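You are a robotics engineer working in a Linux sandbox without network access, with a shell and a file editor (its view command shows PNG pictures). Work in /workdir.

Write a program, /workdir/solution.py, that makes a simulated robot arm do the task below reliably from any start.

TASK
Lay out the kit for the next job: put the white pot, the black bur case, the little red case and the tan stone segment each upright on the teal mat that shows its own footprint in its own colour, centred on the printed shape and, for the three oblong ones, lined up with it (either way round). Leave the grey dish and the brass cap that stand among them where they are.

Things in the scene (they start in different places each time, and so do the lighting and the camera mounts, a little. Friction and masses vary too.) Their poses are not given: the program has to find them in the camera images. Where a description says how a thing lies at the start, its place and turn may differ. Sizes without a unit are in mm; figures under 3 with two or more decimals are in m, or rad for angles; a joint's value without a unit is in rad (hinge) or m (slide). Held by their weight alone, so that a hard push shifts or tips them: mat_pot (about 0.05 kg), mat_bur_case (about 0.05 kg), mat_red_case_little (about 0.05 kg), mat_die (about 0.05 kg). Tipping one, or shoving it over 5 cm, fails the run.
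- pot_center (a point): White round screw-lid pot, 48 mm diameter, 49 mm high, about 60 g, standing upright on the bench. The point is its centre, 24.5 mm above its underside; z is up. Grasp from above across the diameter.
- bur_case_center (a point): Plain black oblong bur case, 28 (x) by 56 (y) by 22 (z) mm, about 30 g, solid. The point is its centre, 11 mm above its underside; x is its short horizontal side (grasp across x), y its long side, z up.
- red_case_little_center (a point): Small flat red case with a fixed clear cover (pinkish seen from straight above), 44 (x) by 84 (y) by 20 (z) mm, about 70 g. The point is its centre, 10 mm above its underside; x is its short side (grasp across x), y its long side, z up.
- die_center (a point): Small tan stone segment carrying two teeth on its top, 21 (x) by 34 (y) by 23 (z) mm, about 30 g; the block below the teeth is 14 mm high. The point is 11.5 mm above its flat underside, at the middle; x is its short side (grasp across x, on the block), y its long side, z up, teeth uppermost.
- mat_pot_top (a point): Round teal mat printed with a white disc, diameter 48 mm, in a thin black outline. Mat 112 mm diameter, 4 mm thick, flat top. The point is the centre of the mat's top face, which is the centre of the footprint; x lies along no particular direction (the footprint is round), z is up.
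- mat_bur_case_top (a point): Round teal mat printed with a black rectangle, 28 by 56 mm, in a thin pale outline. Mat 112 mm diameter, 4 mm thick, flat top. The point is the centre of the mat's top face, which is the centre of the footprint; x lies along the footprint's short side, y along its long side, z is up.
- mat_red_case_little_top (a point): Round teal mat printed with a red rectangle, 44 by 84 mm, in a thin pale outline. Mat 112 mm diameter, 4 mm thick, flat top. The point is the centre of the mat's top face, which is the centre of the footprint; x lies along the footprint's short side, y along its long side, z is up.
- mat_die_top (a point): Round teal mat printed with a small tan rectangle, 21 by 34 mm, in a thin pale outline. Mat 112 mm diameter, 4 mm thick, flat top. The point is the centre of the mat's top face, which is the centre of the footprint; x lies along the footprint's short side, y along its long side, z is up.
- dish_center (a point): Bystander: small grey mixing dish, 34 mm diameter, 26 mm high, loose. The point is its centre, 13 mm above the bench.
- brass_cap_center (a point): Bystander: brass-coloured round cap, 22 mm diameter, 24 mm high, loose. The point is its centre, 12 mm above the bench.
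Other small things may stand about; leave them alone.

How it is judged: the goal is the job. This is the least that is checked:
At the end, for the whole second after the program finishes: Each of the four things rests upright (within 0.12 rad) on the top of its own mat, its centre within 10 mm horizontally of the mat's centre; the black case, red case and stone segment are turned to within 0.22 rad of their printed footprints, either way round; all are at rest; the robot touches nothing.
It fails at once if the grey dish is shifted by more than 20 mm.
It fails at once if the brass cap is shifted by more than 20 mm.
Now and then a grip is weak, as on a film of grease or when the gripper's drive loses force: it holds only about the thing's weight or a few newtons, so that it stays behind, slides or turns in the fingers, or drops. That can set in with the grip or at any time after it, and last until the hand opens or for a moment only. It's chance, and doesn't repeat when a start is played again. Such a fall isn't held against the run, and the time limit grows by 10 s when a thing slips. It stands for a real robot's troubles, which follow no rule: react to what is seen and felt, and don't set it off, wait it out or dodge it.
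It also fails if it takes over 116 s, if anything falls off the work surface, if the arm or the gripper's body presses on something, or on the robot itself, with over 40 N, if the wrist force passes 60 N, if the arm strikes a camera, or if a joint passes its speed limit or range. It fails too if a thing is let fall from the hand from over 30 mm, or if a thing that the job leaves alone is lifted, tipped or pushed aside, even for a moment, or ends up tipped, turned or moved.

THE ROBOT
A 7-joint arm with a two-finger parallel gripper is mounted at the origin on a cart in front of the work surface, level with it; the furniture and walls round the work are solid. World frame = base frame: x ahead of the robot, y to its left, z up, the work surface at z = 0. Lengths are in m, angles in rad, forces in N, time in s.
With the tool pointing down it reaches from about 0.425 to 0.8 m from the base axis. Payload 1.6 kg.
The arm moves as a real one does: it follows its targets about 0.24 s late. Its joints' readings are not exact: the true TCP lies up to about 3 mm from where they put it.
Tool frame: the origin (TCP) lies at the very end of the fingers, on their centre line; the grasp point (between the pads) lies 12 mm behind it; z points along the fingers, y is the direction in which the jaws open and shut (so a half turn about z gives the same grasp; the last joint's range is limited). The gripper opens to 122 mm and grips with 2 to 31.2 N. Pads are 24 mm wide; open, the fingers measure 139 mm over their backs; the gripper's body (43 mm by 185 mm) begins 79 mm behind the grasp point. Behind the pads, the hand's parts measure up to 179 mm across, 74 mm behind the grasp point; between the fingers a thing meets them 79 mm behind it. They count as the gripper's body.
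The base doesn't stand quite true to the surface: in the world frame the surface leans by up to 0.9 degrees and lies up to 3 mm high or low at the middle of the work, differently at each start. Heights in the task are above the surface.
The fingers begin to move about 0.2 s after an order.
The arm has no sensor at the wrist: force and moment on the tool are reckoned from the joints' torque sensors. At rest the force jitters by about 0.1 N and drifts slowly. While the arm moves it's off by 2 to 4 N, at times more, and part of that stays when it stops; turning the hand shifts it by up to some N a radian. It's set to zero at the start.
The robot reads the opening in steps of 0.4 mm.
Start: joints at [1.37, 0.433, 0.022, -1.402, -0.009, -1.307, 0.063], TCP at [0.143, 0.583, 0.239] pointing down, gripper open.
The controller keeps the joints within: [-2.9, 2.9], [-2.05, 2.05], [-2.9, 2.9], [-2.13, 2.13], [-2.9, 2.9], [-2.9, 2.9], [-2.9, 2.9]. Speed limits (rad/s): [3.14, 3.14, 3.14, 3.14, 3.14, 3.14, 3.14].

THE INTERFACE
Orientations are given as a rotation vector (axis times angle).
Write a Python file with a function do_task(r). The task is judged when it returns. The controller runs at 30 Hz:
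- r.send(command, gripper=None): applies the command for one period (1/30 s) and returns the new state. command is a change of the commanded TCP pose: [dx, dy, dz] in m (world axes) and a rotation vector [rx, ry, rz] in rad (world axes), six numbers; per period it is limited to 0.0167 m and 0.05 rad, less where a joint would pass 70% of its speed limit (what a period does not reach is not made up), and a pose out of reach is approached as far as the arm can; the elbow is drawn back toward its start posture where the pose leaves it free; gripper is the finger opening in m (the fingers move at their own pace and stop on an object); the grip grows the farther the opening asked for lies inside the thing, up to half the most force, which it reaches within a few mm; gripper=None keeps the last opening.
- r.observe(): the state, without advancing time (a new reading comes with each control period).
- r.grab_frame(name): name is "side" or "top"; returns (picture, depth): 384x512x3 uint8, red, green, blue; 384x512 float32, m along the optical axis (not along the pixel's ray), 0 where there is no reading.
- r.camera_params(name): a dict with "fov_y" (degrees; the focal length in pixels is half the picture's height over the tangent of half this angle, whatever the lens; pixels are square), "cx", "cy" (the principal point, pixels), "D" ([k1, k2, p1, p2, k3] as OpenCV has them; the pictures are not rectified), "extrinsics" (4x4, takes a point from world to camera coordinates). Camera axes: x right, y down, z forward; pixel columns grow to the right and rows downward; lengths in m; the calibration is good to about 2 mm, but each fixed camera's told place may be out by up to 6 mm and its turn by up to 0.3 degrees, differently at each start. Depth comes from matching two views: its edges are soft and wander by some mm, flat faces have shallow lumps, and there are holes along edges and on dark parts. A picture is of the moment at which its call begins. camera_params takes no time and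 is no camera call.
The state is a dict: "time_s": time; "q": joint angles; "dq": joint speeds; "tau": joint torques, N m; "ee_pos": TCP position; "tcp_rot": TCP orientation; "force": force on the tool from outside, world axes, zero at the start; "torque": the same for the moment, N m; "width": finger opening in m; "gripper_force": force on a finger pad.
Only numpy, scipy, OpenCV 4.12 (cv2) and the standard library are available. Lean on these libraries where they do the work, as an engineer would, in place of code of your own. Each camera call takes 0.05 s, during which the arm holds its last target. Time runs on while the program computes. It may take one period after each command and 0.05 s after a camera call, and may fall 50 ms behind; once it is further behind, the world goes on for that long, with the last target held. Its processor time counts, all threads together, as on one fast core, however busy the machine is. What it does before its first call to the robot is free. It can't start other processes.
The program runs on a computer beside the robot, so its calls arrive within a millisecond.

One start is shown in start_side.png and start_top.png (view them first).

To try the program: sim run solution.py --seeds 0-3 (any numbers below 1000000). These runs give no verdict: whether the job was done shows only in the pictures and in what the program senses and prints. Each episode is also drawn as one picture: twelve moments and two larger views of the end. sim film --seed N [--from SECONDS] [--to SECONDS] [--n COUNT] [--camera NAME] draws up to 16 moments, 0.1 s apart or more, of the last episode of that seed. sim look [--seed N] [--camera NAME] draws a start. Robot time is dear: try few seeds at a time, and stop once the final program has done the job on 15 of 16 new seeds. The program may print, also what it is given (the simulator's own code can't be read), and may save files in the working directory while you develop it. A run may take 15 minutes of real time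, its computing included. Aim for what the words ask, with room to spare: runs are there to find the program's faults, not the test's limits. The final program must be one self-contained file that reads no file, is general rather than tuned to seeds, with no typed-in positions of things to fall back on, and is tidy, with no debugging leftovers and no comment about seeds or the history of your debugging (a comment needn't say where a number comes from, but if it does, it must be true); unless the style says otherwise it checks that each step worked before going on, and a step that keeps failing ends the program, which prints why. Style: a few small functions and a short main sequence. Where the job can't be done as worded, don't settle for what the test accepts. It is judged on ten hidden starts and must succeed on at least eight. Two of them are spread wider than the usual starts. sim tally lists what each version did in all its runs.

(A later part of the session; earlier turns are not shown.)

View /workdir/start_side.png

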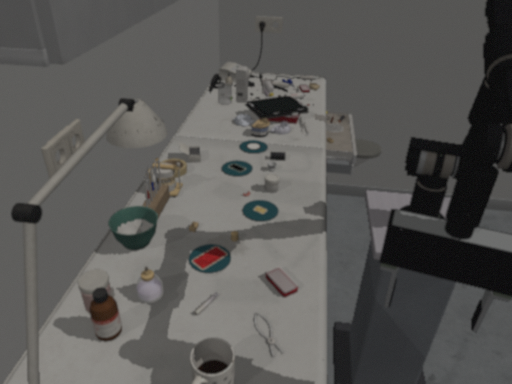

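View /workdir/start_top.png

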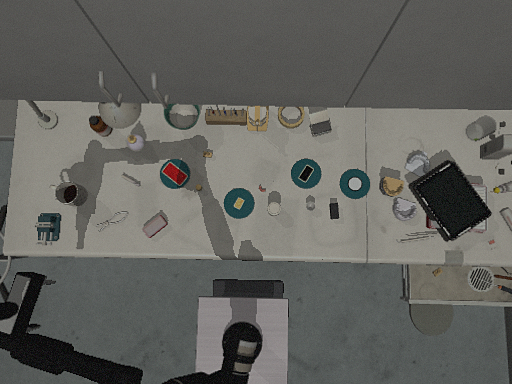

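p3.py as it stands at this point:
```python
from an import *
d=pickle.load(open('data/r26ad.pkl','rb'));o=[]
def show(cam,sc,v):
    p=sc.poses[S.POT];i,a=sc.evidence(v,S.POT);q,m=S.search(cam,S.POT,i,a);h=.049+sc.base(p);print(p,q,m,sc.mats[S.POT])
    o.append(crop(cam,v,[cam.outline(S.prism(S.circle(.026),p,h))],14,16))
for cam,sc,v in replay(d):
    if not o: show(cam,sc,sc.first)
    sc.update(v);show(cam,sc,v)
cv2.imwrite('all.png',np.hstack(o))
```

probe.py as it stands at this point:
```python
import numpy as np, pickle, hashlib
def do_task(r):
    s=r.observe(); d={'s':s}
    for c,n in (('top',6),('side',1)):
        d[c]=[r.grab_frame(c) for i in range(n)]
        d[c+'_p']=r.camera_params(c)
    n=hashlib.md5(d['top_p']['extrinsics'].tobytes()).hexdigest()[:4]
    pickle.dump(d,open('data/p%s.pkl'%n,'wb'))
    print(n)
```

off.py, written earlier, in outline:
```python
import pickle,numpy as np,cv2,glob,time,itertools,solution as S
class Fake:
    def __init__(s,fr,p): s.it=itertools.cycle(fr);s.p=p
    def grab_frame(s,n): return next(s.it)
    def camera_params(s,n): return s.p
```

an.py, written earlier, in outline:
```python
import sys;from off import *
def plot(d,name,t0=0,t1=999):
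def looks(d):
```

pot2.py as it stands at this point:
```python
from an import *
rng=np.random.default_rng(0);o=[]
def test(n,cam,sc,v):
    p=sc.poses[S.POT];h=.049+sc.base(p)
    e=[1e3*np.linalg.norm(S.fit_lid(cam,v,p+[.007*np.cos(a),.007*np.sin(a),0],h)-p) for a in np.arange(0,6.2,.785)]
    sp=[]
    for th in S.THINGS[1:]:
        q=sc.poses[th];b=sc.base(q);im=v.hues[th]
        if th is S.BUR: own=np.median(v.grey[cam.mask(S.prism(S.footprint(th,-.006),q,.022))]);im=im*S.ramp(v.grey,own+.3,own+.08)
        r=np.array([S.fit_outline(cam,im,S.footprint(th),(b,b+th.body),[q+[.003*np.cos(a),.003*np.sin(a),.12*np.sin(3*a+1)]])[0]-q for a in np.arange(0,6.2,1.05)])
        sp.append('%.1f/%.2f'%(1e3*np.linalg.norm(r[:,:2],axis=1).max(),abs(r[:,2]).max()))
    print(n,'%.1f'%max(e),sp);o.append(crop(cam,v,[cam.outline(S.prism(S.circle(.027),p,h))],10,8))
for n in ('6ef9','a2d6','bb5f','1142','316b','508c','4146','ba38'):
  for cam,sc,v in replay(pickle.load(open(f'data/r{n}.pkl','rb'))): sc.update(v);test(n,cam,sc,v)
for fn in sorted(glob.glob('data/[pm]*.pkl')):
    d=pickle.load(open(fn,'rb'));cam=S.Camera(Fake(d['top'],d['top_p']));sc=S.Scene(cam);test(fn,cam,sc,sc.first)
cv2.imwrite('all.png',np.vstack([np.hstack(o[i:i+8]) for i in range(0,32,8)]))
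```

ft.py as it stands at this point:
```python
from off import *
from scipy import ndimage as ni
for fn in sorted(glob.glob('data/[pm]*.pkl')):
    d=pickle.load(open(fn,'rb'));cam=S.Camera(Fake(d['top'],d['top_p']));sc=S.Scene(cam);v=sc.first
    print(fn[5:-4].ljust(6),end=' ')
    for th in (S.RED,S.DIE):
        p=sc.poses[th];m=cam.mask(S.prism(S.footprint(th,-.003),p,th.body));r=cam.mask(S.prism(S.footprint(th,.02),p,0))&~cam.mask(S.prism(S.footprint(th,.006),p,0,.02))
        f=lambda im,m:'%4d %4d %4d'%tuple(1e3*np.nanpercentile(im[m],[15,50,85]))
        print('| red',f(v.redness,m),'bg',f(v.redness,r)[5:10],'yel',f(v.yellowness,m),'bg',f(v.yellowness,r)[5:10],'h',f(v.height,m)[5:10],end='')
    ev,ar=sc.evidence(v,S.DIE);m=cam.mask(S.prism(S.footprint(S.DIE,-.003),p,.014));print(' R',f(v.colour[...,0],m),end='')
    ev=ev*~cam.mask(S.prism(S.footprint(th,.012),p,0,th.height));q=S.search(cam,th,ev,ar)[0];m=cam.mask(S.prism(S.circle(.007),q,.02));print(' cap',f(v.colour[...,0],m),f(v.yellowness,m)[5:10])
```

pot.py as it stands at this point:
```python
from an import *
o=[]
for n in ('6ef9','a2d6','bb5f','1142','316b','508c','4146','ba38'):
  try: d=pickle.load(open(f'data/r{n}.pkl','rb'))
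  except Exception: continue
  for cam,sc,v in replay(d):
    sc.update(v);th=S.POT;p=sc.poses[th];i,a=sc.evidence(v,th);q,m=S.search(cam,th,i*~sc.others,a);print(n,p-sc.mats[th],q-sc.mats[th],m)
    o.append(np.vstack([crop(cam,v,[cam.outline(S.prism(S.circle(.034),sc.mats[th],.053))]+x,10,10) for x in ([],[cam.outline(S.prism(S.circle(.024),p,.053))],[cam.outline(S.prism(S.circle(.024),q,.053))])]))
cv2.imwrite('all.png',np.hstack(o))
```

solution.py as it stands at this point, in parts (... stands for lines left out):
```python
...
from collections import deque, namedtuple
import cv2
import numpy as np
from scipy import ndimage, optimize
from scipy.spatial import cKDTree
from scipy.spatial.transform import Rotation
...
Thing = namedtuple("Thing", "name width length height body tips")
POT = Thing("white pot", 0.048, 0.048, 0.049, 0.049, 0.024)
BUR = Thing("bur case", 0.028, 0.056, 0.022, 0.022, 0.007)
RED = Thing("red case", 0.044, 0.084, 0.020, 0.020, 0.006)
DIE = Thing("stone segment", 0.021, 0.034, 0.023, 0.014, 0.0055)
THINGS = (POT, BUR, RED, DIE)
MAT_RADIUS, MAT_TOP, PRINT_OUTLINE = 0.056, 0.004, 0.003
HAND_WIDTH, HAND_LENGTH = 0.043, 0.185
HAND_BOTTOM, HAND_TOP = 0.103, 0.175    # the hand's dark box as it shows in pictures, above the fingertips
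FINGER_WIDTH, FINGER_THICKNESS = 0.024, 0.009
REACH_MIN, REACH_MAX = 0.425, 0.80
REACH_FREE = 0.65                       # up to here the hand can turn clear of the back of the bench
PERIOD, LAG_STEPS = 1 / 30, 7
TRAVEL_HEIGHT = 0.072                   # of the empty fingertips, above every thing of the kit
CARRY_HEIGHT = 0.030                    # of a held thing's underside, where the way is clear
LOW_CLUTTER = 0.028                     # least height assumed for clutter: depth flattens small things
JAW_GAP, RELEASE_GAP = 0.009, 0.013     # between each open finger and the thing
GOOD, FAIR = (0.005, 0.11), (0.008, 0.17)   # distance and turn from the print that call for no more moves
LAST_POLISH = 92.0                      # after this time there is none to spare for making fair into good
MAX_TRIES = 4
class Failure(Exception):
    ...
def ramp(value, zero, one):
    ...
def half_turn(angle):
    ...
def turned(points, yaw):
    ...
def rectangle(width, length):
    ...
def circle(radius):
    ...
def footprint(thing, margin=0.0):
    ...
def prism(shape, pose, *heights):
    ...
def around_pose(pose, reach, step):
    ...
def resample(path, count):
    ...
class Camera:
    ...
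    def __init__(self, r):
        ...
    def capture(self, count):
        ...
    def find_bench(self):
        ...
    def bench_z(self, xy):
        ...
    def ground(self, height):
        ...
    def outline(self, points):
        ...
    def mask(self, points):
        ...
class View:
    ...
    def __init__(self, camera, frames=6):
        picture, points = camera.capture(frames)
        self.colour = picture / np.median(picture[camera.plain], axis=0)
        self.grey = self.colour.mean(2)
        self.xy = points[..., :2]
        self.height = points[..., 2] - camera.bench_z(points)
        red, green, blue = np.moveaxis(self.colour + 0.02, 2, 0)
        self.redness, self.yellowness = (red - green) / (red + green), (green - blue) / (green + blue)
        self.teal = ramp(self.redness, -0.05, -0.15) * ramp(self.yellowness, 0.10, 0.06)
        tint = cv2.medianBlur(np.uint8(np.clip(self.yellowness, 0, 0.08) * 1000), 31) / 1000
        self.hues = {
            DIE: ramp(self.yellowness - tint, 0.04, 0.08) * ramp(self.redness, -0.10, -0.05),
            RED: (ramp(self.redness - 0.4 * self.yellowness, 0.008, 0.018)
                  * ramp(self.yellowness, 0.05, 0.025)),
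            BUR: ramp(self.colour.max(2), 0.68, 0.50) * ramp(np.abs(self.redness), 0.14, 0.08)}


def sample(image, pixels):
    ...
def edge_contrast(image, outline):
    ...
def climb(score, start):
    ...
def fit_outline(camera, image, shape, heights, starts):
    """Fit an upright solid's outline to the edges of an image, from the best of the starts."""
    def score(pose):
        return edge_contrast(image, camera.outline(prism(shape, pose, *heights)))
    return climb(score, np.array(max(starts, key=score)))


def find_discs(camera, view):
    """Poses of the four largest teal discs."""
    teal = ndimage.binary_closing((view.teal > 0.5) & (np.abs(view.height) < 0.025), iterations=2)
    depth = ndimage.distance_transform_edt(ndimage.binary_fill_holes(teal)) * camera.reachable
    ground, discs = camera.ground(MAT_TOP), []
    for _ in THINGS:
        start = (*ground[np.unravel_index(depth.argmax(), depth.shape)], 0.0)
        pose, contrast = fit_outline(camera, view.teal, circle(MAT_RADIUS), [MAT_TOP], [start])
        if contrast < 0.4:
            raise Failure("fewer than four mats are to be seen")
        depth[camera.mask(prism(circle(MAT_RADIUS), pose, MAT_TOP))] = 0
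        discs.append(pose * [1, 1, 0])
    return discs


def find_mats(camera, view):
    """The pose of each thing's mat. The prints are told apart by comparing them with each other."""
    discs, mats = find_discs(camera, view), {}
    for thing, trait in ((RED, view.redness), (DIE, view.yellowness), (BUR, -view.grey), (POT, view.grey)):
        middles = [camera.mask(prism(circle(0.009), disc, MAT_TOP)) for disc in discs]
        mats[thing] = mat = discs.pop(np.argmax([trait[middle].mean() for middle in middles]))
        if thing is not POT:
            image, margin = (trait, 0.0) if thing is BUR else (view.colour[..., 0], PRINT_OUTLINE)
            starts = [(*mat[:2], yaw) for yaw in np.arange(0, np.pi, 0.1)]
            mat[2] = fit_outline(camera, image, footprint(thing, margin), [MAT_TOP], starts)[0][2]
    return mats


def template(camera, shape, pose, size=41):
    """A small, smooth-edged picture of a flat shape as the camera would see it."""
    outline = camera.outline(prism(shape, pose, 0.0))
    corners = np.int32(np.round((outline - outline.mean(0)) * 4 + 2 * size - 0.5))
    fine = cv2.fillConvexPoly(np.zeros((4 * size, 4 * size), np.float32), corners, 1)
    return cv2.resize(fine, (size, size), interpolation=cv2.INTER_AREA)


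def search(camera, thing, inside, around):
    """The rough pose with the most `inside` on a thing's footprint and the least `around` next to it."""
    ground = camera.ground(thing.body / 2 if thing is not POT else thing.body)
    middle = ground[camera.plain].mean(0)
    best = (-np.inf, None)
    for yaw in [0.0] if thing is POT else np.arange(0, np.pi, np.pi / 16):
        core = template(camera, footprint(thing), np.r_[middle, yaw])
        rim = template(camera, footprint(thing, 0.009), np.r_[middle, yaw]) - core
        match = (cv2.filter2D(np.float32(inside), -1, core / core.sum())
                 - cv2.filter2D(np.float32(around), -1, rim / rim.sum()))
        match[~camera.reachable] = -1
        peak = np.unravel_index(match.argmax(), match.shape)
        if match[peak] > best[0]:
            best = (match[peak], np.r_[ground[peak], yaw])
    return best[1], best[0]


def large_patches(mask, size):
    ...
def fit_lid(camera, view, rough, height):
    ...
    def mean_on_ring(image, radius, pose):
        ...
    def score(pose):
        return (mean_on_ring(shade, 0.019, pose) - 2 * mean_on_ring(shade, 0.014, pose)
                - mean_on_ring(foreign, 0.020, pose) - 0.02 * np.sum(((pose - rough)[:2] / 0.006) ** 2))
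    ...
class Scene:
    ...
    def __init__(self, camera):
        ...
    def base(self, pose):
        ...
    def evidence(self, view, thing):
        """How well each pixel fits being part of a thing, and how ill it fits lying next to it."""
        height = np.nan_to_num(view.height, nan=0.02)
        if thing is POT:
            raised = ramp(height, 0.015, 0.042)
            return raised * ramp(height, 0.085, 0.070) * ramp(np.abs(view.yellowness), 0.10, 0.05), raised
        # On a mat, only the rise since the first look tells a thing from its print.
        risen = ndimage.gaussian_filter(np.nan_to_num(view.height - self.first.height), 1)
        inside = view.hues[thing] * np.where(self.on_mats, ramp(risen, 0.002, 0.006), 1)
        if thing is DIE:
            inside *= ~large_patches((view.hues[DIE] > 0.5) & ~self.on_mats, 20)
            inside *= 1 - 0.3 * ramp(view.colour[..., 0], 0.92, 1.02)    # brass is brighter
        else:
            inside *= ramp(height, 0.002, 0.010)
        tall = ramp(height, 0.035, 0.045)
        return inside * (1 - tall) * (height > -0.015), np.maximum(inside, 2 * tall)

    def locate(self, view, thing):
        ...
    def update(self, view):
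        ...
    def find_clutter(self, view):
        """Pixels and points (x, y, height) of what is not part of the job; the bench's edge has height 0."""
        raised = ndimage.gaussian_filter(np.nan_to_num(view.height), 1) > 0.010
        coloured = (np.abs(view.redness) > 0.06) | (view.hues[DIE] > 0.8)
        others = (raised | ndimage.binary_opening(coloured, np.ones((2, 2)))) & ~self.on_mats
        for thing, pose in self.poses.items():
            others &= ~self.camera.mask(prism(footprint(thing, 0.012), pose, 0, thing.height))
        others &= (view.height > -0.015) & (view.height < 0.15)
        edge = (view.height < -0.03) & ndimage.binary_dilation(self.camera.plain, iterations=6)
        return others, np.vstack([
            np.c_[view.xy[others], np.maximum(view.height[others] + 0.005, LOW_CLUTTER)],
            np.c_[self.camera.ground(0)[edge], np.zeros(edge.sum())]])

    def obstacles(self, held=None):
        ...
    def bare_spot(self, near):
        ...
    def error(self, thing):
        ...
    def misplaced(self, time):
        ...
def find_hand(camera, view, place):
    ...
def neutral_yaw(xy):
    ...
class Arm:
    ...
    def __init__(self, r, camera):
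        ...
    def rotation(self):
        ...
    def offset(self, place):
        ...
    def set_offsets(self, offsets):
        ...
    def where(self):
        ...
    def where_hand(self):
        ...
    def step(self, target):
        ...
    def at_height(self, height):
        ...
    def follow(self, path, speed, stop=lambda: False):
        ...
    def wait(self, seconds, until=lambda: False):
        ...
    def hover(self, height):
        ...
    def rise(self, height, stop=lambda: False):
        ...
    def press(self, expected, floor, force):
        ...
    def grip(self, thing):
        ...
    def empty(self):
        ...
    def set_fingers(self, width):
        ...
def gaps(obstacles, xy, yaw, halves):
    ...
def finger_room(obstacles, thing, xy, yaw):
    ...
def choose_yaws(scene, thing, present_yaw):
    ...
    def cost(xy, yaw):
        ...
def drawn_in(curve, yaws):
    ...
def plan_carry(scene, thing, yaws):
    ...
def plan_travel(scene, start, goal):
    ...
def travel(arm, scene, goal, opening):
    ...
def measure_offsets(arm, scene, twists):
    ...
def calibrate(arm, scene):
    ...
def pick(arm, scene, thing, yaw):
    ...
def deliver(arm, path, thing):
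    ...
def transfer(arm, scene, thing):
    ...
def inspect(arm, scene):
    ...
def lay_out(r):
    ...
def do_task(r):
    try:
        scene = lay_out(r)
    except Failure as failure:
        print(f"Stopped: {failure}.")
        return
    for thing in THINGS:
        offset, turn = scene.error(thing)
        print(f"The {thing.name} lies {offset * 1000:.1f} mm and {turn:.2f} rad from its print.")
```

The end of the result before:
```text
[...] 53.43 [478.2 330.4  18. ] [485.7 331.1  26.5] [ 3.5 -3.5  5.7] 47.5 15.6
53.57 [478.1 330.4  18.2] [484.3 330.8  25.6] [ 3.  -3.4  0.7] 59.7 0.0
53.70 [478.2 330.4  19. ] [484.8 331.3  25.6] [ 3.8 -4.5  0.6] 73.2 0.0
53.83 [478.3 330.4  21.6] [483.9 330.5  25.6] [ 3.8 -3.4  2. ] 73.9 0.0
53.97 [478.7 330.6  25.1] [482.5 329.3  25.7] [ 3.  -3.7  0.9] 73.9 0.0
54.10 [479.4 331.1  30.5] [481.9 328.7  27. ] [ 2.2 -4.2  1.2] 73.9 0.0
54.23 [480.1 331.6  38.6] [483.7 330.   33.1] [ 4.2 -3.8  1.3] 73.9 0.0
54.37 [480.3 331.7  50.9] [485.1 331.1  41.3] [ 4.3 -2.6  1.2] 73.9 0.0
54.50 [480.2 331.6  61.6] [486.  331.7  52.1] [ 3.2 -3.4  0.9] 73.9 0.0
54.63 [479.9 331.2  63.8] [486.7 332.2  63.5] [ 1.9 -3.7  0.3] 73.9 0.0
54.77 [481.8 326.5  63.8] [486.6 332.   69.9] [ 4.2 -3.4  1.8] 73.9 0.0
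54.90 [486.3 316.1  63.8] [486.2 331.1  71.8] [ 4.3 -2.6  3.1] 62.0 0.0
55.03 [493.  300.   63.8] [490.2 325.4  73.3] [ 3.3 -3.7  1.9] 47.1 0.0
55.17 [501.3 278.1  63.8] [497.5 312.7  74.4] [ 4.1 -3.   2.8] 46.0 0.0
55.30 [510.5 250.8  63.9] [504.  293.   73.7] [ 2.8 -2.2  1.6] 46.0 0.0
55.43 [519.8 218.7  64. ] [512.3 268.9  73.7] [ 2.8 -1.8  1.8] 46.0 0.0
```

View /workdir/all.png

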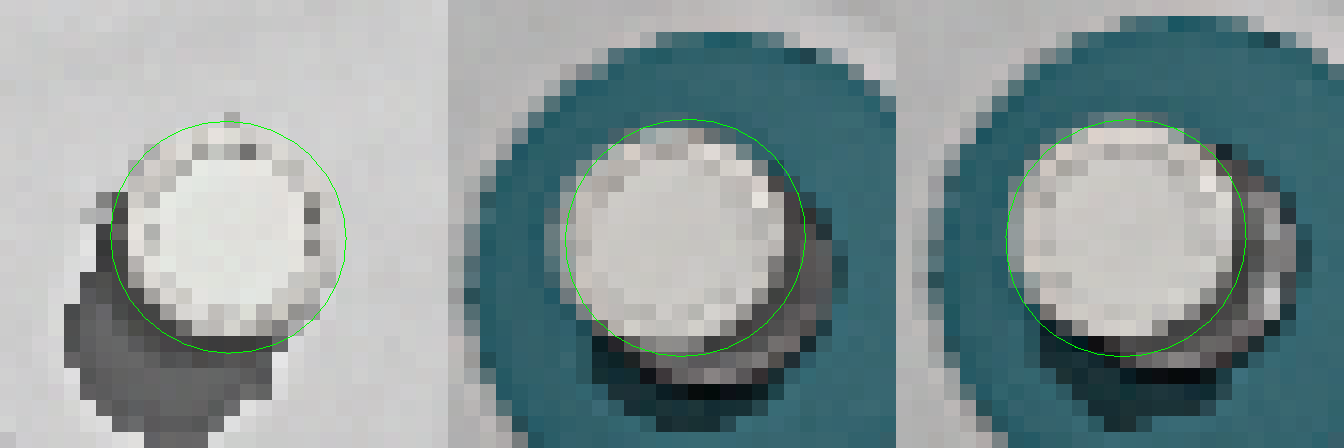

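```bash
cd /workdir; python3 - <<'E'
s=open('solution.py').read()
a='''                - mean_on_ring(foreign, 0.020, pose) - 0.02 * np.sum(((pose - rough)[:2] / 0.006) ** 2))'''
assert a in s
s=s.replace(a,'''                - mean_on_ring(foreign, 0.020, pose) - mean_on_ring(foreign, 0.0225, pose)
                - 0.02 * np.sum(((pose - rough)[:2] / 0.006) ** 2))''')
open('solution.py','w').write(s)
E
sed -i "s/('6ef9','a2d6'/('26ad','7eb4','6ef9','a2d6'/; s/range(0,32,8)/range(0,35,7)/; s/i:i+8/i:i+7/" pot2.py; python3 p3.py; python3 off2.py | grep -o 'shadow.*mat [0-9. ]*' | cut -d, -f1 | tr '\n' ' '; python3 pot2.py | cut -d' ' -f2 | tr '\n' ' '
```

View /workdir/all.png

```text
[ 0.6118 -0.2709  0.    ] [ 0.6123 -0.2679  0.    ] 0.7309625 [0.4854 0.3329 0.    ]
[0.4891 0.3306 0.    ] [0.4876 0.3306 0.    ] 0.74517024 [0.4854 0.333  0.    ]
[0.4872 0.3338 0.    ] [0.4876 0.3306 0.    ] 0.7368504 [0.4852 0.333  0.    ]
shadow [1.0 shadow [1.3 shadow [0.7 shadow [1.2 shadow [6.5 shadow [1.3 shadow [0.5 shadow [0.3 shadow [0.5 shadow [1.3 shadow [7.0 shadow [0.6 shadow [0.3 shadow [0.3 shadow [11.1 shadow [2.1 shadow [1.5 shadow [0.2 shadow [0.2 shadow [0.8 shadow [0.8 shadow [1.6 shadow [0.8 1.0 0.8 0.1 0.1 0.2 0.1 0.6 0.4 0.4 0.3 0.2 0.1 0.6 0.4 0.3 0.5 0.1 0.1 0.3 0.3 0.4 0.2 0.2 0.2 0.2 0.0 0.2 0.1 1.0 0.1 0.2 0.1 0.3 0.3 0.2
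```

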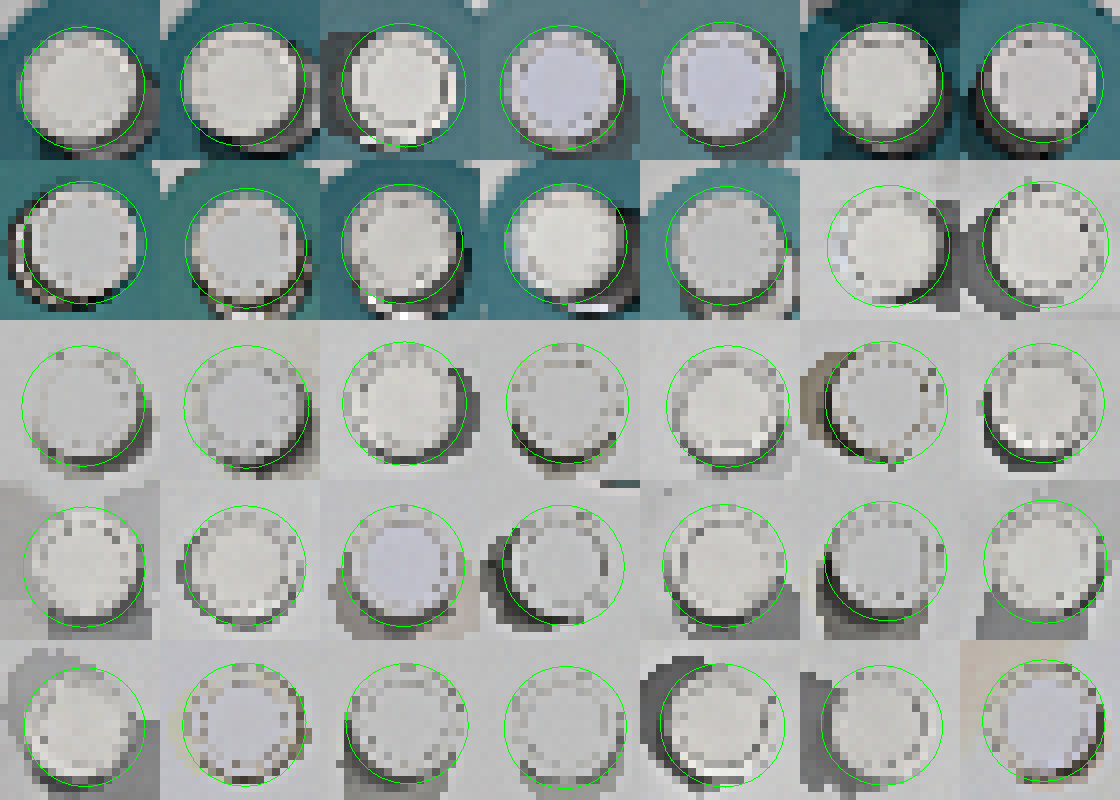

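```bash
cd /workdir; cat > fmt.sh <<'E'
grep -v -e drawn -e printed | sed 's/peaks.*limit): //; s/The //; s/ lies//; s/ from its print.//; s/ of it while the program computed//' | tr -s ' ' | tr '\n' ';' | sed 's/seed /\nseed /g'; echo
E
sim run solution.py --seeds 300-307 | bash fmt.sh
```

```text

seed 300: ran (1.7 s); {'wrist_N': 1.31, 'joint_speed': 0.01}; Stopped: fewer than four mats are to be seen.;
seed 301: ran (87.21 s, 3.17 s); {'wrist_N': 9.48, 'joint_speed': 0.4}; 28 s: bur case placed; 36 s: stone segment slipped; 57 s: stone segment placed; 66 s: white pot placed; 81 s: red case placed; white pot 1.3 mm and 0.00 rad; bur case 3.6 mm and 0.02 rad; red case 3.0 mm and 0.01 rad; stone segment 0.4 mm and 0.05 rad;
seed 302: ran (85.68 s, 3.22 s); {'wrist_N': 9.97, 'joint_speed': 0.39}; 23 s: stone segment slipped; 39 s: white pot placed; 51 s: red case placed; 63 s: stone segment placed; 75 s: bur case placed; white pot 2.0 mm and 0.00 rad; bur case 2.3 mm and 0.01 rad; red case 2.2 mm and 0.01 rad; stone segment 1.1 mm and 0.02 rad;
seed 303: ran (68.14 s, 2.14 s); {'wrist_N': 11.22, 'joint_speed': 0.35}; 27 s: red case placed; 39 s: bur case placed; 49 s: stone segment placed; 61 s: white pot placed; white pot 3.8 mm and 0.00 rad; bur case 2.2 mm and 0.01 rad; red case 1.9 mm and 0.00 rad; stone segment 1.9 mm and 0.03 rad;
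seed 304: ran (90.3 s, 3.07 s); {'wrist_N': 13.14, 'joint_speed': 0.27}; 31 s: bur case placed; 39 s: stone segment slipped; 57 s: stone segment placed; 69 s: red case placed; 82 s: white pot placed; white pot 3.9 mm and 0.00 rad; bur case 3.5 mm and 0.08 rad; red case 3.6 mm and 0.01 rad; stone segment 0.8 mm and 0.03 rad;
seed 305: ran (75.38 s, 2.08 s); {'wrist_N': 10.07, 'joint_speed': 0.39}; 30 s: stone segment placed; 41 s: white pot placed; 52 s: red case placed; 69 s: bur case placed; white pot 0.8 mm and 0.00 rad; bur case 0.3 mm and 0.01 rad; red case 1.6 mm and 0.00 rad; stone segment 0.9 mm and 0.06 rad;
seed 306: ran (80.24 s, 3.04 s); {'wrist_N': 10.76, 'joint_speed': 0.36}; 25 s: white pot placed; 36 s: stone segment placed; 43 s: red case slipped; 61 s: red case placed; 73 s: bur case placed; white pot 1.2 mm and 0.00 rad; bur case 0.9 mm and 0.01 rad; red case 2.3 mm and 0.01 rad; stone segment 1.0 mm and 0.05 rad;
seed 307: ran (72.27 s, 2.07 s); {'wrist_N': 10.4, 'joint_speed': 0.25}; 27 s: bur case placed; 38 s: white pot placed; 49 s: stone segment placed; 63 s: red case placed; white pot 3.0 mm and 0.00 rad; bur case 1.3 mm and 0.02 rad; red case 0.8 mm and 0.02 rad; stone segment 1.2 mm and 0.00 rad;8 run;
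```

```bash
cd /workdir; sim run probe.py --seeds 300 | tail -2; sim look --seed 300 --camera top; sim film --seed 301 --from 32.5 --to 36 --n 9; sim film --seed 302 --from 19.5 --to 23 --n 9;  sim film --seed 304 --from 35.5 --to 39 --n 9; ls -t data | head -1
```

```text
    ab7e
1 run
picture: /workdir/pics/look_32.png
picture: /workdir/pics/part_6_301.png
picture: /workdir/pics/part_7_302.png
picture: /workdir/pics/part_8_304.png
pab7e.pkl
```

View /workdir/pics/look_32.png

View /workdir/pics/part_6_301.png

View /workdir/pics/part_8_304.png

```bash
cd /workdir; cat > mt.py <<'E'
from off import *
d=pickle.load(open('data/pab7e.pkl','rb'));cam=S.Camera(Fake(d['top'],d['top_p']));v=S.View(cam)
f=lambda a:cv2.resize(np.uint8(np.clip(a,0,1)*255)[90:270,110:400],None,fx=3,fy=3,interpolation=0)
cv2.imwrite('all.png',np.vstack([np.hstack([f(v.colour[...,::-1]*.75),f(np.dstack([v.teal]*3))]),np.hstack([f(np.dstack([.5+v.redness*2.5]*3)),f(np.dstack([.5+v.yellowness*2.5]*3))])]))
print(np.median(np.mean([x[0] for x in d['top']],0)[cam.plain],0))
E
python3 mt.py
```

View /workdir/all.png

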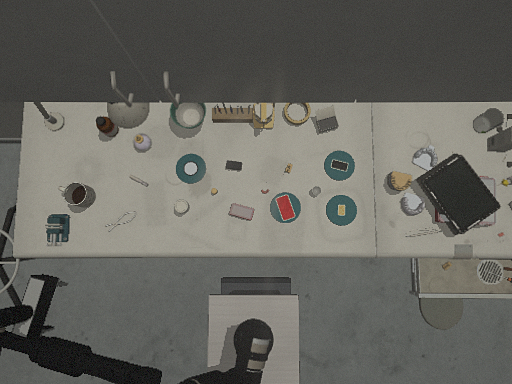

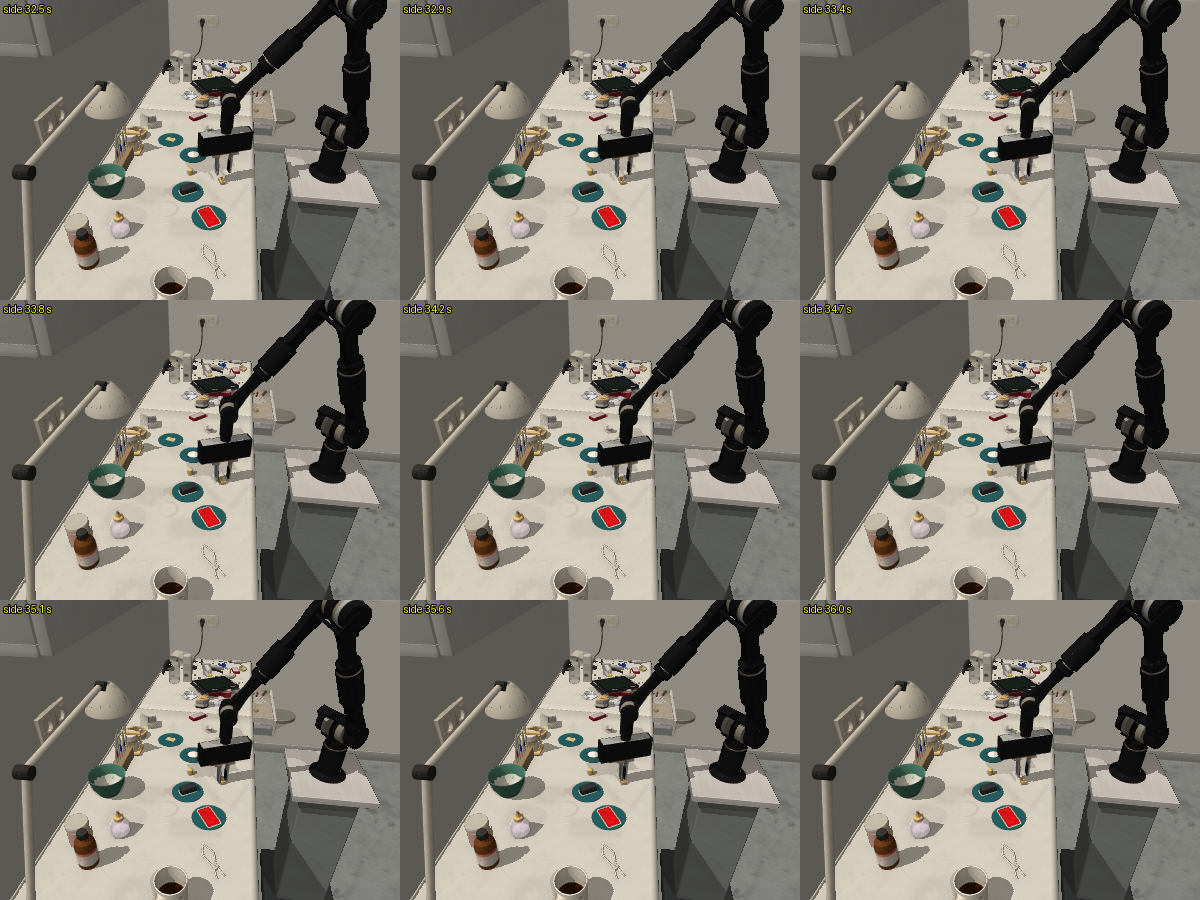

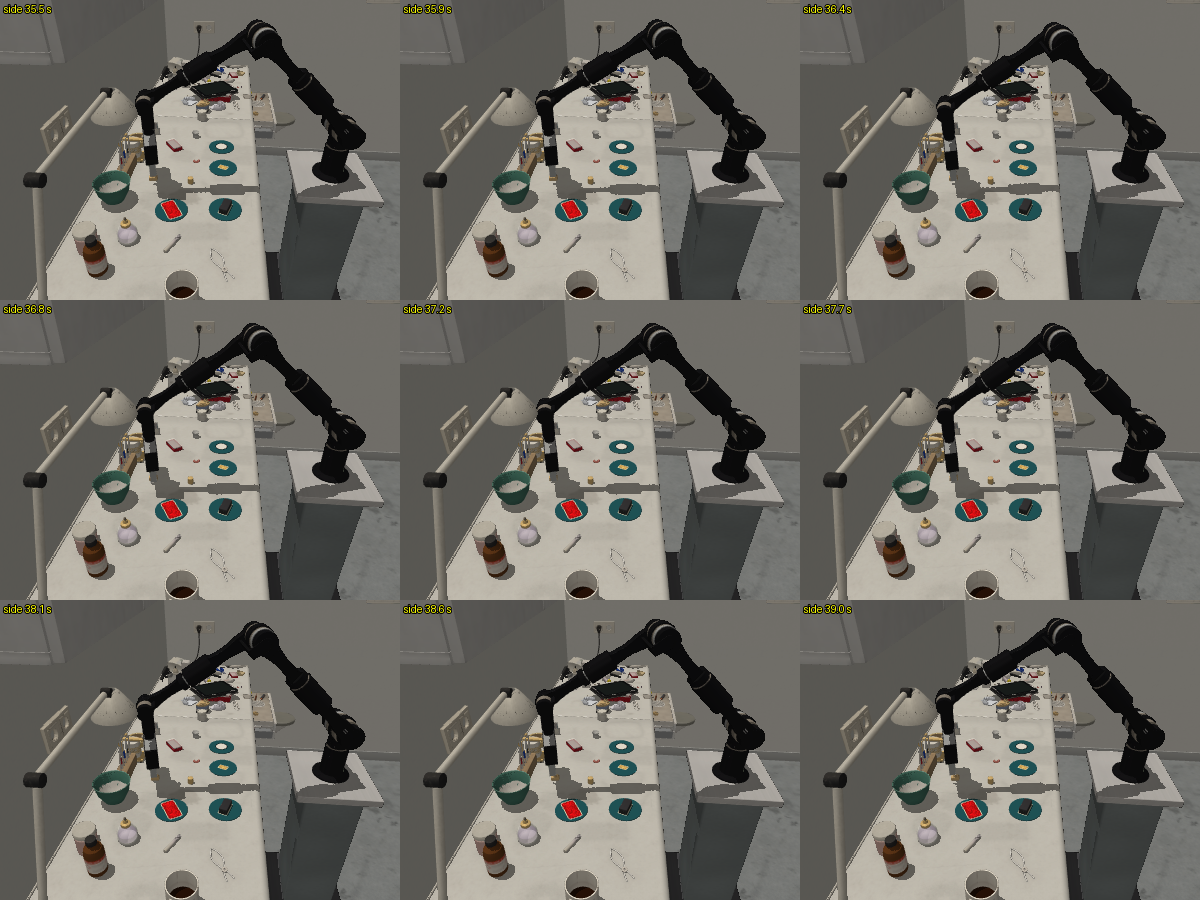

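```text
[156.3333 153.5    142.3333]
```

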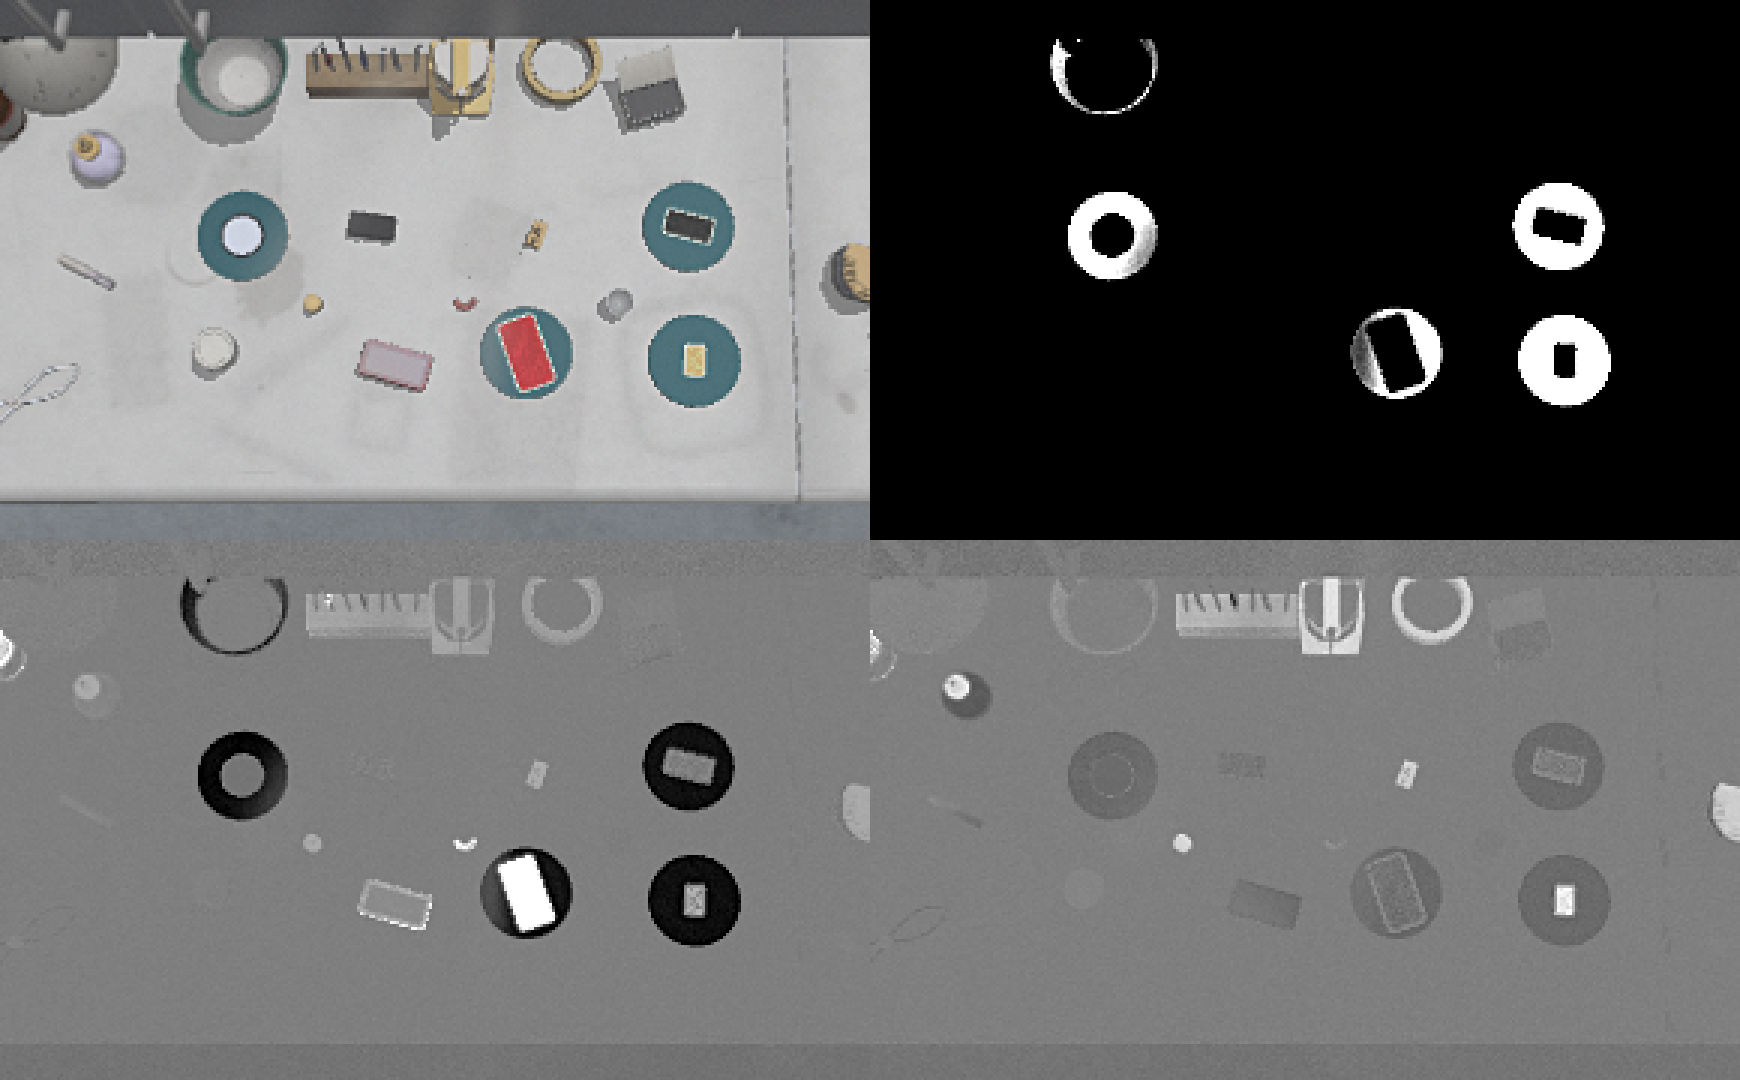

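```bash
cd /workdir; python3 - <<'E'
s=open('solution.py').read()
def rep(a,b):
    global s
    assert s.count(a)==1,a
    s=s.replace(a,b)
rep("ramp(self.redness, -0.05, -0.15) * ramp(self.yellowness, 0.10, 0.06)","ramp(self.redness, -0.025, -0.075) * ramp(self.yellowness, 0.10, 0.06)")
i=s.index("def template(");j=s.index("def search(");t=s[i:j];s=s[:i]+s[j:]
i=s.index("def find_discs(");j=s.index("def find_mats(")
s=s[:i]+t+'''def find_discs(camera, view):
    """Poses of the four mats: flat rings of teal with no teal just outside."""
    ground, discs = camera.ground(MAT_TOP), []
    middle = np.r_[ground[camera.plain].mean(0), 0.0]
    inner, rim, outer = (template(camera, circle(MAT_RADIUS + m), middle) for m in (-0.012, 0, 0.008))
    ring = (rim - inner) / (rim - inner).sum() - (outer - rim) / (outer - rim).sum()
    flat_teal = np.float32(view.teal * ~(np.abs(view.height) > 0.025))
    match = cv2.filter2D(flat_teal, -1, ring) * camera.reachable
    for _ in THINGS:
        if match.max() < 0.35:
            raise Failure("fewer than four mats are to be seen")
        start = (*ground[np.unravel_index(match.argmax(), match.shape)], 0.0)
        pose = fit_outline(camera, view.teal, circle(MAT_RADIUS), [MAT_TOP], [start])[0]
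        match[camera.mask(prism(circle(1.5 * MAT_RADIUS), pose, MAT_TOP))] = 0
        discs.append(pose * [1, 1, 0])
    return discs


'''+s[j:]
open('solution.py','w').write(s)
E
cat > glare.py <<'E'
from off import *
import sys,v12
d=pickle.load(open('data/pab7e.pkl','rb'));cam=S.Camera(Fake(d['top'],d['top_p']));v=S.View(cam);print('measured',v.colour[207,272],v.colour[207,298],v.colour[207,330])
u,w=np.meshgrid(np.arange(512),np.arange(384));rng=np.random.default_rng(0)
for amp in (0,.25,.4):
  E=[];M=[];bad=[]
  for fn in sorted(glob.glob('data/[pm]*.pkl')):
    d=pickle.load(open(fn,'rb'));cam=S.Camera(Fake(d['top'],d['top_p']));sc=S.Scene(cam)
    if amp==0:
        try:o=v12.Scene(v12.Camera(Fake(d['top'],d['top_p'])));M.append([1e3*np.linalg.norm((o.mats[t]-sc.mats[t])[:2]) for t in S.THINGS]);E.append([S.search(cam,t,*sc.evidence(sc.first,t))[1] for t in S.THINGS])
        except v12.Failure: pass
        continue
    g=np.zeros((384,512))
    for p in (*sc.poses.values(),*sc.mats.values()):
        c=cam.outline(S.prism(S.circle(.01),p,.02)).mean(0)+rng.normal(0,5,2);g=np.maximum(g,np.exp(-((u-c[0])**2+(w-c[1])**2)/2/16**2))
    b=np.median(d['top'][0][0][cam.plain],0);g=(g*amp)[...,None]
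    # veil of bench-coloured light
    fr=[((f[0]*(1-g)+g*b*1.05).astype(np.uint8),f[1]) for f in d['top']]
    try:
        c2=S.Camera(Fake(fr,d['top_p']));s2=S.Scene(c2)
        E.append([1e3*np.linalg.norm((s2.poses[t]-sc.poses[t])[:2]) for t in S.THINGS]+[S.search(c2,t,*s2.evidence(s2.first,t))[1] for t in S.THINGS]);M.append([1e3*np.linalg.norm((s2.mats[t]-sc.mats[t])[:2]) for t in S.THINGS])
    except S.Failure as e: bad.append(str(e)[:14])
  print(amp,'max',np.max(E,0).round(2),'min',np.min(E,0).round(2),'mats',np.max(M,0).round(1),bad)
E
python3 glare.py
```

```text
measured [0.5693 0.6754 0.7049] [0.4094 0.5896 0.6417] [0.4126 0.5939 0.6382]
0 max [0.77 0.87 0.88 0.75] min [0.65 0.78 0.74 0.64] mats [0.6 0.4 0.5 0.5] []
0.25 max [1.21 0.59 0.53 2.31 0.77 0.89 0.87 0.68] min [0.06 0.01 0.01 0.05 0.65 0.42 0.61 0.44] mats [0.4 0.3 0.3 0.4] []
0.4 max [  2.25 660.66   0.84  94.19   0.77   0.77   0.85   0.63] min [0.04 0.04 0.05 0.03 0.65 0.38 0.56 0.41] mats [0.4 0.4 0.5 0.4] ['the bur case i', 'the bur case i', 'the stone segm', 'the stone segm', 'the bur case i', 'the bur case i', 'the bur case i']
```

```bash
cd /workdir; sed -i 's/ramp(self.colour.max(2), 0.68, 0.50)/ramp(self.colour.max(2), 0.80, 0.64)/; s/ramp(self.yellowness - tint, 0.04, 0.08)/ramp(self.yellowness - tint, 0.03, 0.06)/' solution.py; python3 glare.py; python3 off2.py | cut -c1-100
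cat > onmat.py <<'E'
from an import *
import v12
for n in ('26ad','7eb4','6ef9','a2d6','bb5f','1142','316b','508c','4146','ba38'):
  for cam,sc,v in replay(pickle.load(open(f'data/r{n}.pkl','rb'))):
    sc.update(v);print(n,*['| %.1f %.2f m%.2f'%(1e3*sc.error(t)[0],sc.error(t)[1],S.search(cam,t,sc.evidence(v,t)[0]*~sc.others,sc.evidence(v,t)[1])[1]) for t in S.THINGS])
E
python3 onmat.py
```

```text
measured [0.5693 0.6754 0.7049] [0.4094 0.5896 0.6417] [0.4126 0.5939 0.6382]
0 max [0.77 0.86 0.88 0.78] min [0.65 0.69 0.74 0.67] mats [0.6 0.4 0.5 0.5] []
0.25 max [1.21 0.55 0.53 0.88 0.77 0.87 0.87 0.72] min [0.06 0.05 0.01 0.01 0.65 0.76 0.61 0.54] mats [0.4 0.3 0.3 0.4] []
0.4 max [6.13 0.48 0.84 2.33 0.77 0.88 0.85 0.7 ] min [0.04 0.02 0.   0.14 0.65 0.68 0.49 0.41] mats [0.4 0.5 0.5 0.4] []
m2     |0.76 0.36 |0.77 0.41 |0.84 0.36 |0.71 0.44  shadow [0.9, 0.7, 0.1, 0.3] mat 0.1 0.01 [(30, 2
p0     |0.77 0.31 |0.84 0.48 |0.86 0.42 |0.71 0.44  shadow [1.3, 0.7, 0.0, 0.1] mat 0.1 0.02 [(45, 1
p0d87  |0.74 0.33 |0.82 0.51 |0.84 0.22 |0.68 0.43  shadow [0.7, 0.6, 0.0, 0.0] mat 0.1 0.02 [(40, 8
p0f7b  |0.75 0.30 |0.79 0.51 |0.84 0.24 |0.71 0.45  shadow [1.2, 0.5, 0.1, 0.0] mat 0.1 0.00 [(39, 5
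p1     |0.77 0.35 |0.84 0.34 |0.87 0.47 |0.74 0.46  shadow [6.5, 0.5, 0.0, 0.1] mat 0.1 0.01 [(30, 5
p1142  |0.75 0.29 |0.81 0.47 |0.84 0.28 |0.68 0.44  shadow [1.3, 0.4, 0.1, 0.0] mat 0.1 0.01 [(30, 7
p2a6a  |0.76 0.41 |0.84 0.47 |0.85 0.40 |0.72 0.44  shadow [0.5, 0.5, 0.0, 0.0] mat 0.1 0.01 [(30, 4
p316b  |0.76 0.27 |0.81 0.48 |0.88 0.32 |0.71 0.44  shadow [0.3, 0.3, 0.1, 0.1] mat 0.2 0.01 [(37, 2
p508c  |0.76 0.24 |0.79 0.39 |0.86 0.39 |0.75 0.47  shadow [0.5, 0.7, 0.1, 0.1] mat 0.2 0.00 [(30, 7
p5b9d  |0.72 0.37 |0.85 0.45 |0.74 0.37 |0.68 0.42  shadow [1.3, 0.6, 0.0, 0.1] mat 0.1 0.01 [(30, 3
p646a  |0.65 0.34 |0.79 0.46 |0.78 0.44 |0.69 0.44  shadow [7.0, 0.5, 0.0, 0.0] mat 0.1 0.01 [(30, 3
p6fe5  |0.72 0.34 |0.81 0.46 |0.85 0.43 |0.69 0.43  shadow [0.6, 0.5, 0.1, 0.0] mat 0.1 0.01 [(30, 7
p7350  |0.71 0.30 |0.86 0.41 |0.85 0.20 |0.73 0.45  shadow [0.3, 0.7, 0.0, 0.1] mat 0.1 0.00 [(30, 4
p7cbf  |0.73 0.40 |0.79 0.41 |0.86 0.40 |0.74 0.49  shadow [0.3, 0.5, 0.0, 0.0] mat 0.1 0.01 [(30, 3
p9fc5  |0.76 0.30 |0.79 0.40 |0.85 0.27 |0.72 0.45  shadow [11.0, 0.8, 0.0, 0.1] mat 0.0 0.00 [(39, 
pa2d6  |0.75 0.32 |0.76 0.39 |0.78 0.37 |0.78 0.48  shadow [2.1, 0.9, 0.0, 0.0] mat 0.1 0.01 [(30, 4
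pa323  |0.68 0.34 |0.80 0.33 |0.84 0.40 |0.77 0.48  shadow [1.5, 0.5, 0.1, 0.0] mat 0.1 0.01 [(30, 6
pa35d  |0.77 0.20 |0.82 0.42 |0.77 0.40 |0.76 0.45  shadow [0.2, 0.8, 0.0, 0.0] mat 0.0 0.04 [(30, 6
pab7e  |0.75 0.35 |0.81 0.48 |0.84 0.24 |0.65 0.42  shadow [1.2, 0.8, 0.1, 0.0] mat 0.2 0.01 [(30, 7
paf4e  |0.74 0.29 |0.85 0.45 |0.82 0.12 |0.67 0.43  shadow [0.5, 0.6, 0.1, 0.1] mat 0.1 0.00 [(30, 4
pba38  |0.75 0.35 |0.82 0.42 |0.85 0.11 |0.67 0.41  shadow [7.3, 0.9, 0.2, 0.0] mat 0.1 0.02 [(30, 8
pcc26  |0.74 0.33 |0.82 0.45 |0.82 0.40 |0.74 0.50  shadow [1.1, 0.9, 0.2, 0.0] mat 0.1 0.01 [(30, 5
pcd19  |0.74 0.33 |0.69 0.54 |0.87 0.30 |0.74 0.51  shadow [1.1, 0.2, 0.1, 0.0] mat 0.1 0.01 [(30, 9
pec20  |0.73 0.32 |0.82 0.44 |0.74 0.51 |0.72 0.44  shadow [0.7, 0.6, 0.2, 0.1] mat 0.1 0.00 [(30, 3
26ad | 4.0 0.00 m0.75 | 1.7 0.01 m0.79 | 0.2 0.00 m0.77 | 0.8 0.02 m0.63
26ad | 1.7 0.00 m0.74 | 1.7 0.01 m0.79 | 0.3 0.00 m0.75 | 0.8 0.01 m0.67
7eb4 | 2.3 0.00 m0.76 | 2.8 0.04 m0.76 | 0.7 0.01 m0.69 | 0.8 0.05 m0.65
6ef9 | 1.4 0.00 m0.74 | 2.5 0.01 m0.75 | 2.9 0.00 m0.86 | 1.4 0.06 m0.68
6ef9 | 2.1 0.00 m0.77 | 2.4 0.00 m0.73 | 2.8 0.00 m0.86 | 1.4 0.07 m0.61
a2d6 | 2.7 0.00 m0.72 | 2.4 0.00 m0.80 | 4.0 0.00 m0.77 | 1.4 0.03 m0.75
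bb5f | 2.6 0.00 m0.78 | 3.1 0.01 m0.81 | 2.2 0.00 m0.86 | 1.7 0.01 m0.65
1142 | 1.9 0.00 m0.72 | 3.4 0.02 m0.87 | 1.2 0.02 m0.85 | 1.5 0.02 m0.71
316b | 2.7 0.00 m0.71 | 2.1 0.03 m0.82 | 0.6 0.01 m0.85 | 2.0 0.03 m0.70
508c | 3.7 0.00 m0.74 | 1.5 0.01 m0.86 | 3.4 0.00 m0.82 | 1.0 0.03 m0.77
4146 | 1.1 0.00 m0.69 | 3.6 0.02 m0.86 | 2.0 0.00 m0.84 | 1.6 0.02 m0.73
ba38 | 8.5 0.00 m0.58 | 7.4 0.01 m0.77 | 5.4 0.05 m0.82 | 8.1 0.00 m0.70
```

```bash
cd /workdir; sed -i 's/inside \*= ramp(height, 0.002, 0.010)/inside *= ramp(height, 0.004, 0.013)/; s/(view.hues\[DIE\] > 0.8)/(view.yellowness > 0.11)/' solution.py; python3 glare.py; python3 off2.py | cut -c1-52 | paste - -; python3 onmat.py | cut -c1-90 | tail -5
```

```text
measured [0.5693 0.6754 0.7049] [0.4094 0.5896 0.6417] [0.4126 0.5939 0.6382]
0 max [0.77 0.86 0.87 0.78] min [0.65 0.73 0.74 0.67] mats [0.6 0.4 0.5 0.5] []
0.25 max [1.21 0.55 0.53 0.88 0.77 0.87 0.86 0.72] min [0.06 0.05 0.01 0.01 0.65 0.73 0.61 0.54] mats [0.4 0.3 0.3 0.4] []
0.4 max [6.13 0.49 0.84 2.33 0.77 0.88 0.84 0.7 ] min [0.04 0.02 0.   0.14 0.65 0.65 0.48 0.41] mats [0.4 0.5 0.5 0.4] []
m2     |0.76 0.36 |0.79 0.41 |0.81 0.35 |0.71 0.44  	p0     |0.77 0.31 |0.84 0.48 |0.84 0.38 |0.71 0.44  
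p0d87  |0.74 0.33 |0.81 0.52 |0.85 0.22 |0.68 0.43  	p0f7b  |0.75 0.30 |0.74 0.51 |0.82 0.24 |0.71 0.45  
p1     |0.77 0.35 |0.85 0.34 |0.83 0.45 |0.74 0.46  	p1142  |0.75 0.29 |0.79 0.47 |0.78 0.28 |0.68 0.44  
p2a6a  |0.76 0.41 |0.81 0.47 |0.82 0.38 |0.72 0.44  	p316b  |0.76 0.27 |0.77 0.47 |0.87 0.30 |0.71 0.44  
p508c  |0.76 0.24 |0.81 0.39 |0.84 0.38 |0.75 0.47  	p5b9d  |0.72 0.37 |0.86 0.45 |0.74 0.36 |0.68 0.42  
p646a  |0.65 0.34 |0.78 0.46 |0.74 0.42 |0.69 0.44  	p6fe5  |0.72 0.34 |0.81 0.45 |0.85 0.39 |0.69 0.43  
p7350  |0.71 0.30 |0.83 0.40 |0.84 0.18 |0.73 0.45  	p7cbf  |0.73 0.40 |0.76 0.41 |0.84 0.36 |0.74 0.49  
p9fc5  |0.76 0.30 |0.78 0.40 |0.85 0.25 |0.72 0.45  	pa2d6  |0.75 0.32 |0.78 0.38 |0.79 0.35 |0.78 0.48  
pa323  |0.68 0.34 |0.81 0.33 |0.84 0.36 |0.77 0.48  	pa35d  |0.77 0.20 |0.80 0.42 |0.77 0.40 |0.76 0.45  
pab7e  |0.75 0.35 |0.81 0.49 |0.84 0.23 |0.65 0.42  	paf4e  |0.74 0.29 |0.86 0.45 |0.81 0.12 |0.67 0.43  
pba38  |0.75 0.35 |0.73 0.42 |0.82 0.10 |0.67 0.41  	pcc26  |0.74 0.33 |0.78 0.41 |0.81 0.39 |0.74 0.50  
pcd19  |0.74 0.33 |0.75 0.50 |0.86 0.28 |0.74 0.51  	pec20  |0.73 0.32 |0.77 0.44 |0.77 0.50 |0.72 0.44  
1142 | 1.9 0.00 m0.72 | 3.4 0.02 m0.87 | 1.2 0.02 m0.86 | 1.5 0.02 m0.71
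316b | 2.7 0.00 m0.71 | 2.1 0.03 m0.82 | 0.6 0.01 m0.85 | 2.0 0.03 m0.70
508c | 3.7 0.00 m0.74 | 1.5 0.01 m0.86 | 3.4 0.00 m0.82 | 1.0 0.03 m0.77
4146 | 1.1 0.00 m0.69 | 3.6 0.02 m0.87 | 2.0 0.00 m0.85 | 1.6 0.02 m0.73
ba38 | 8.5 0.00 m0.58 | 7.4 0.01 m0.77 | 5.4 0.05 m0.84 | 8.1 0.00 m0.70
```

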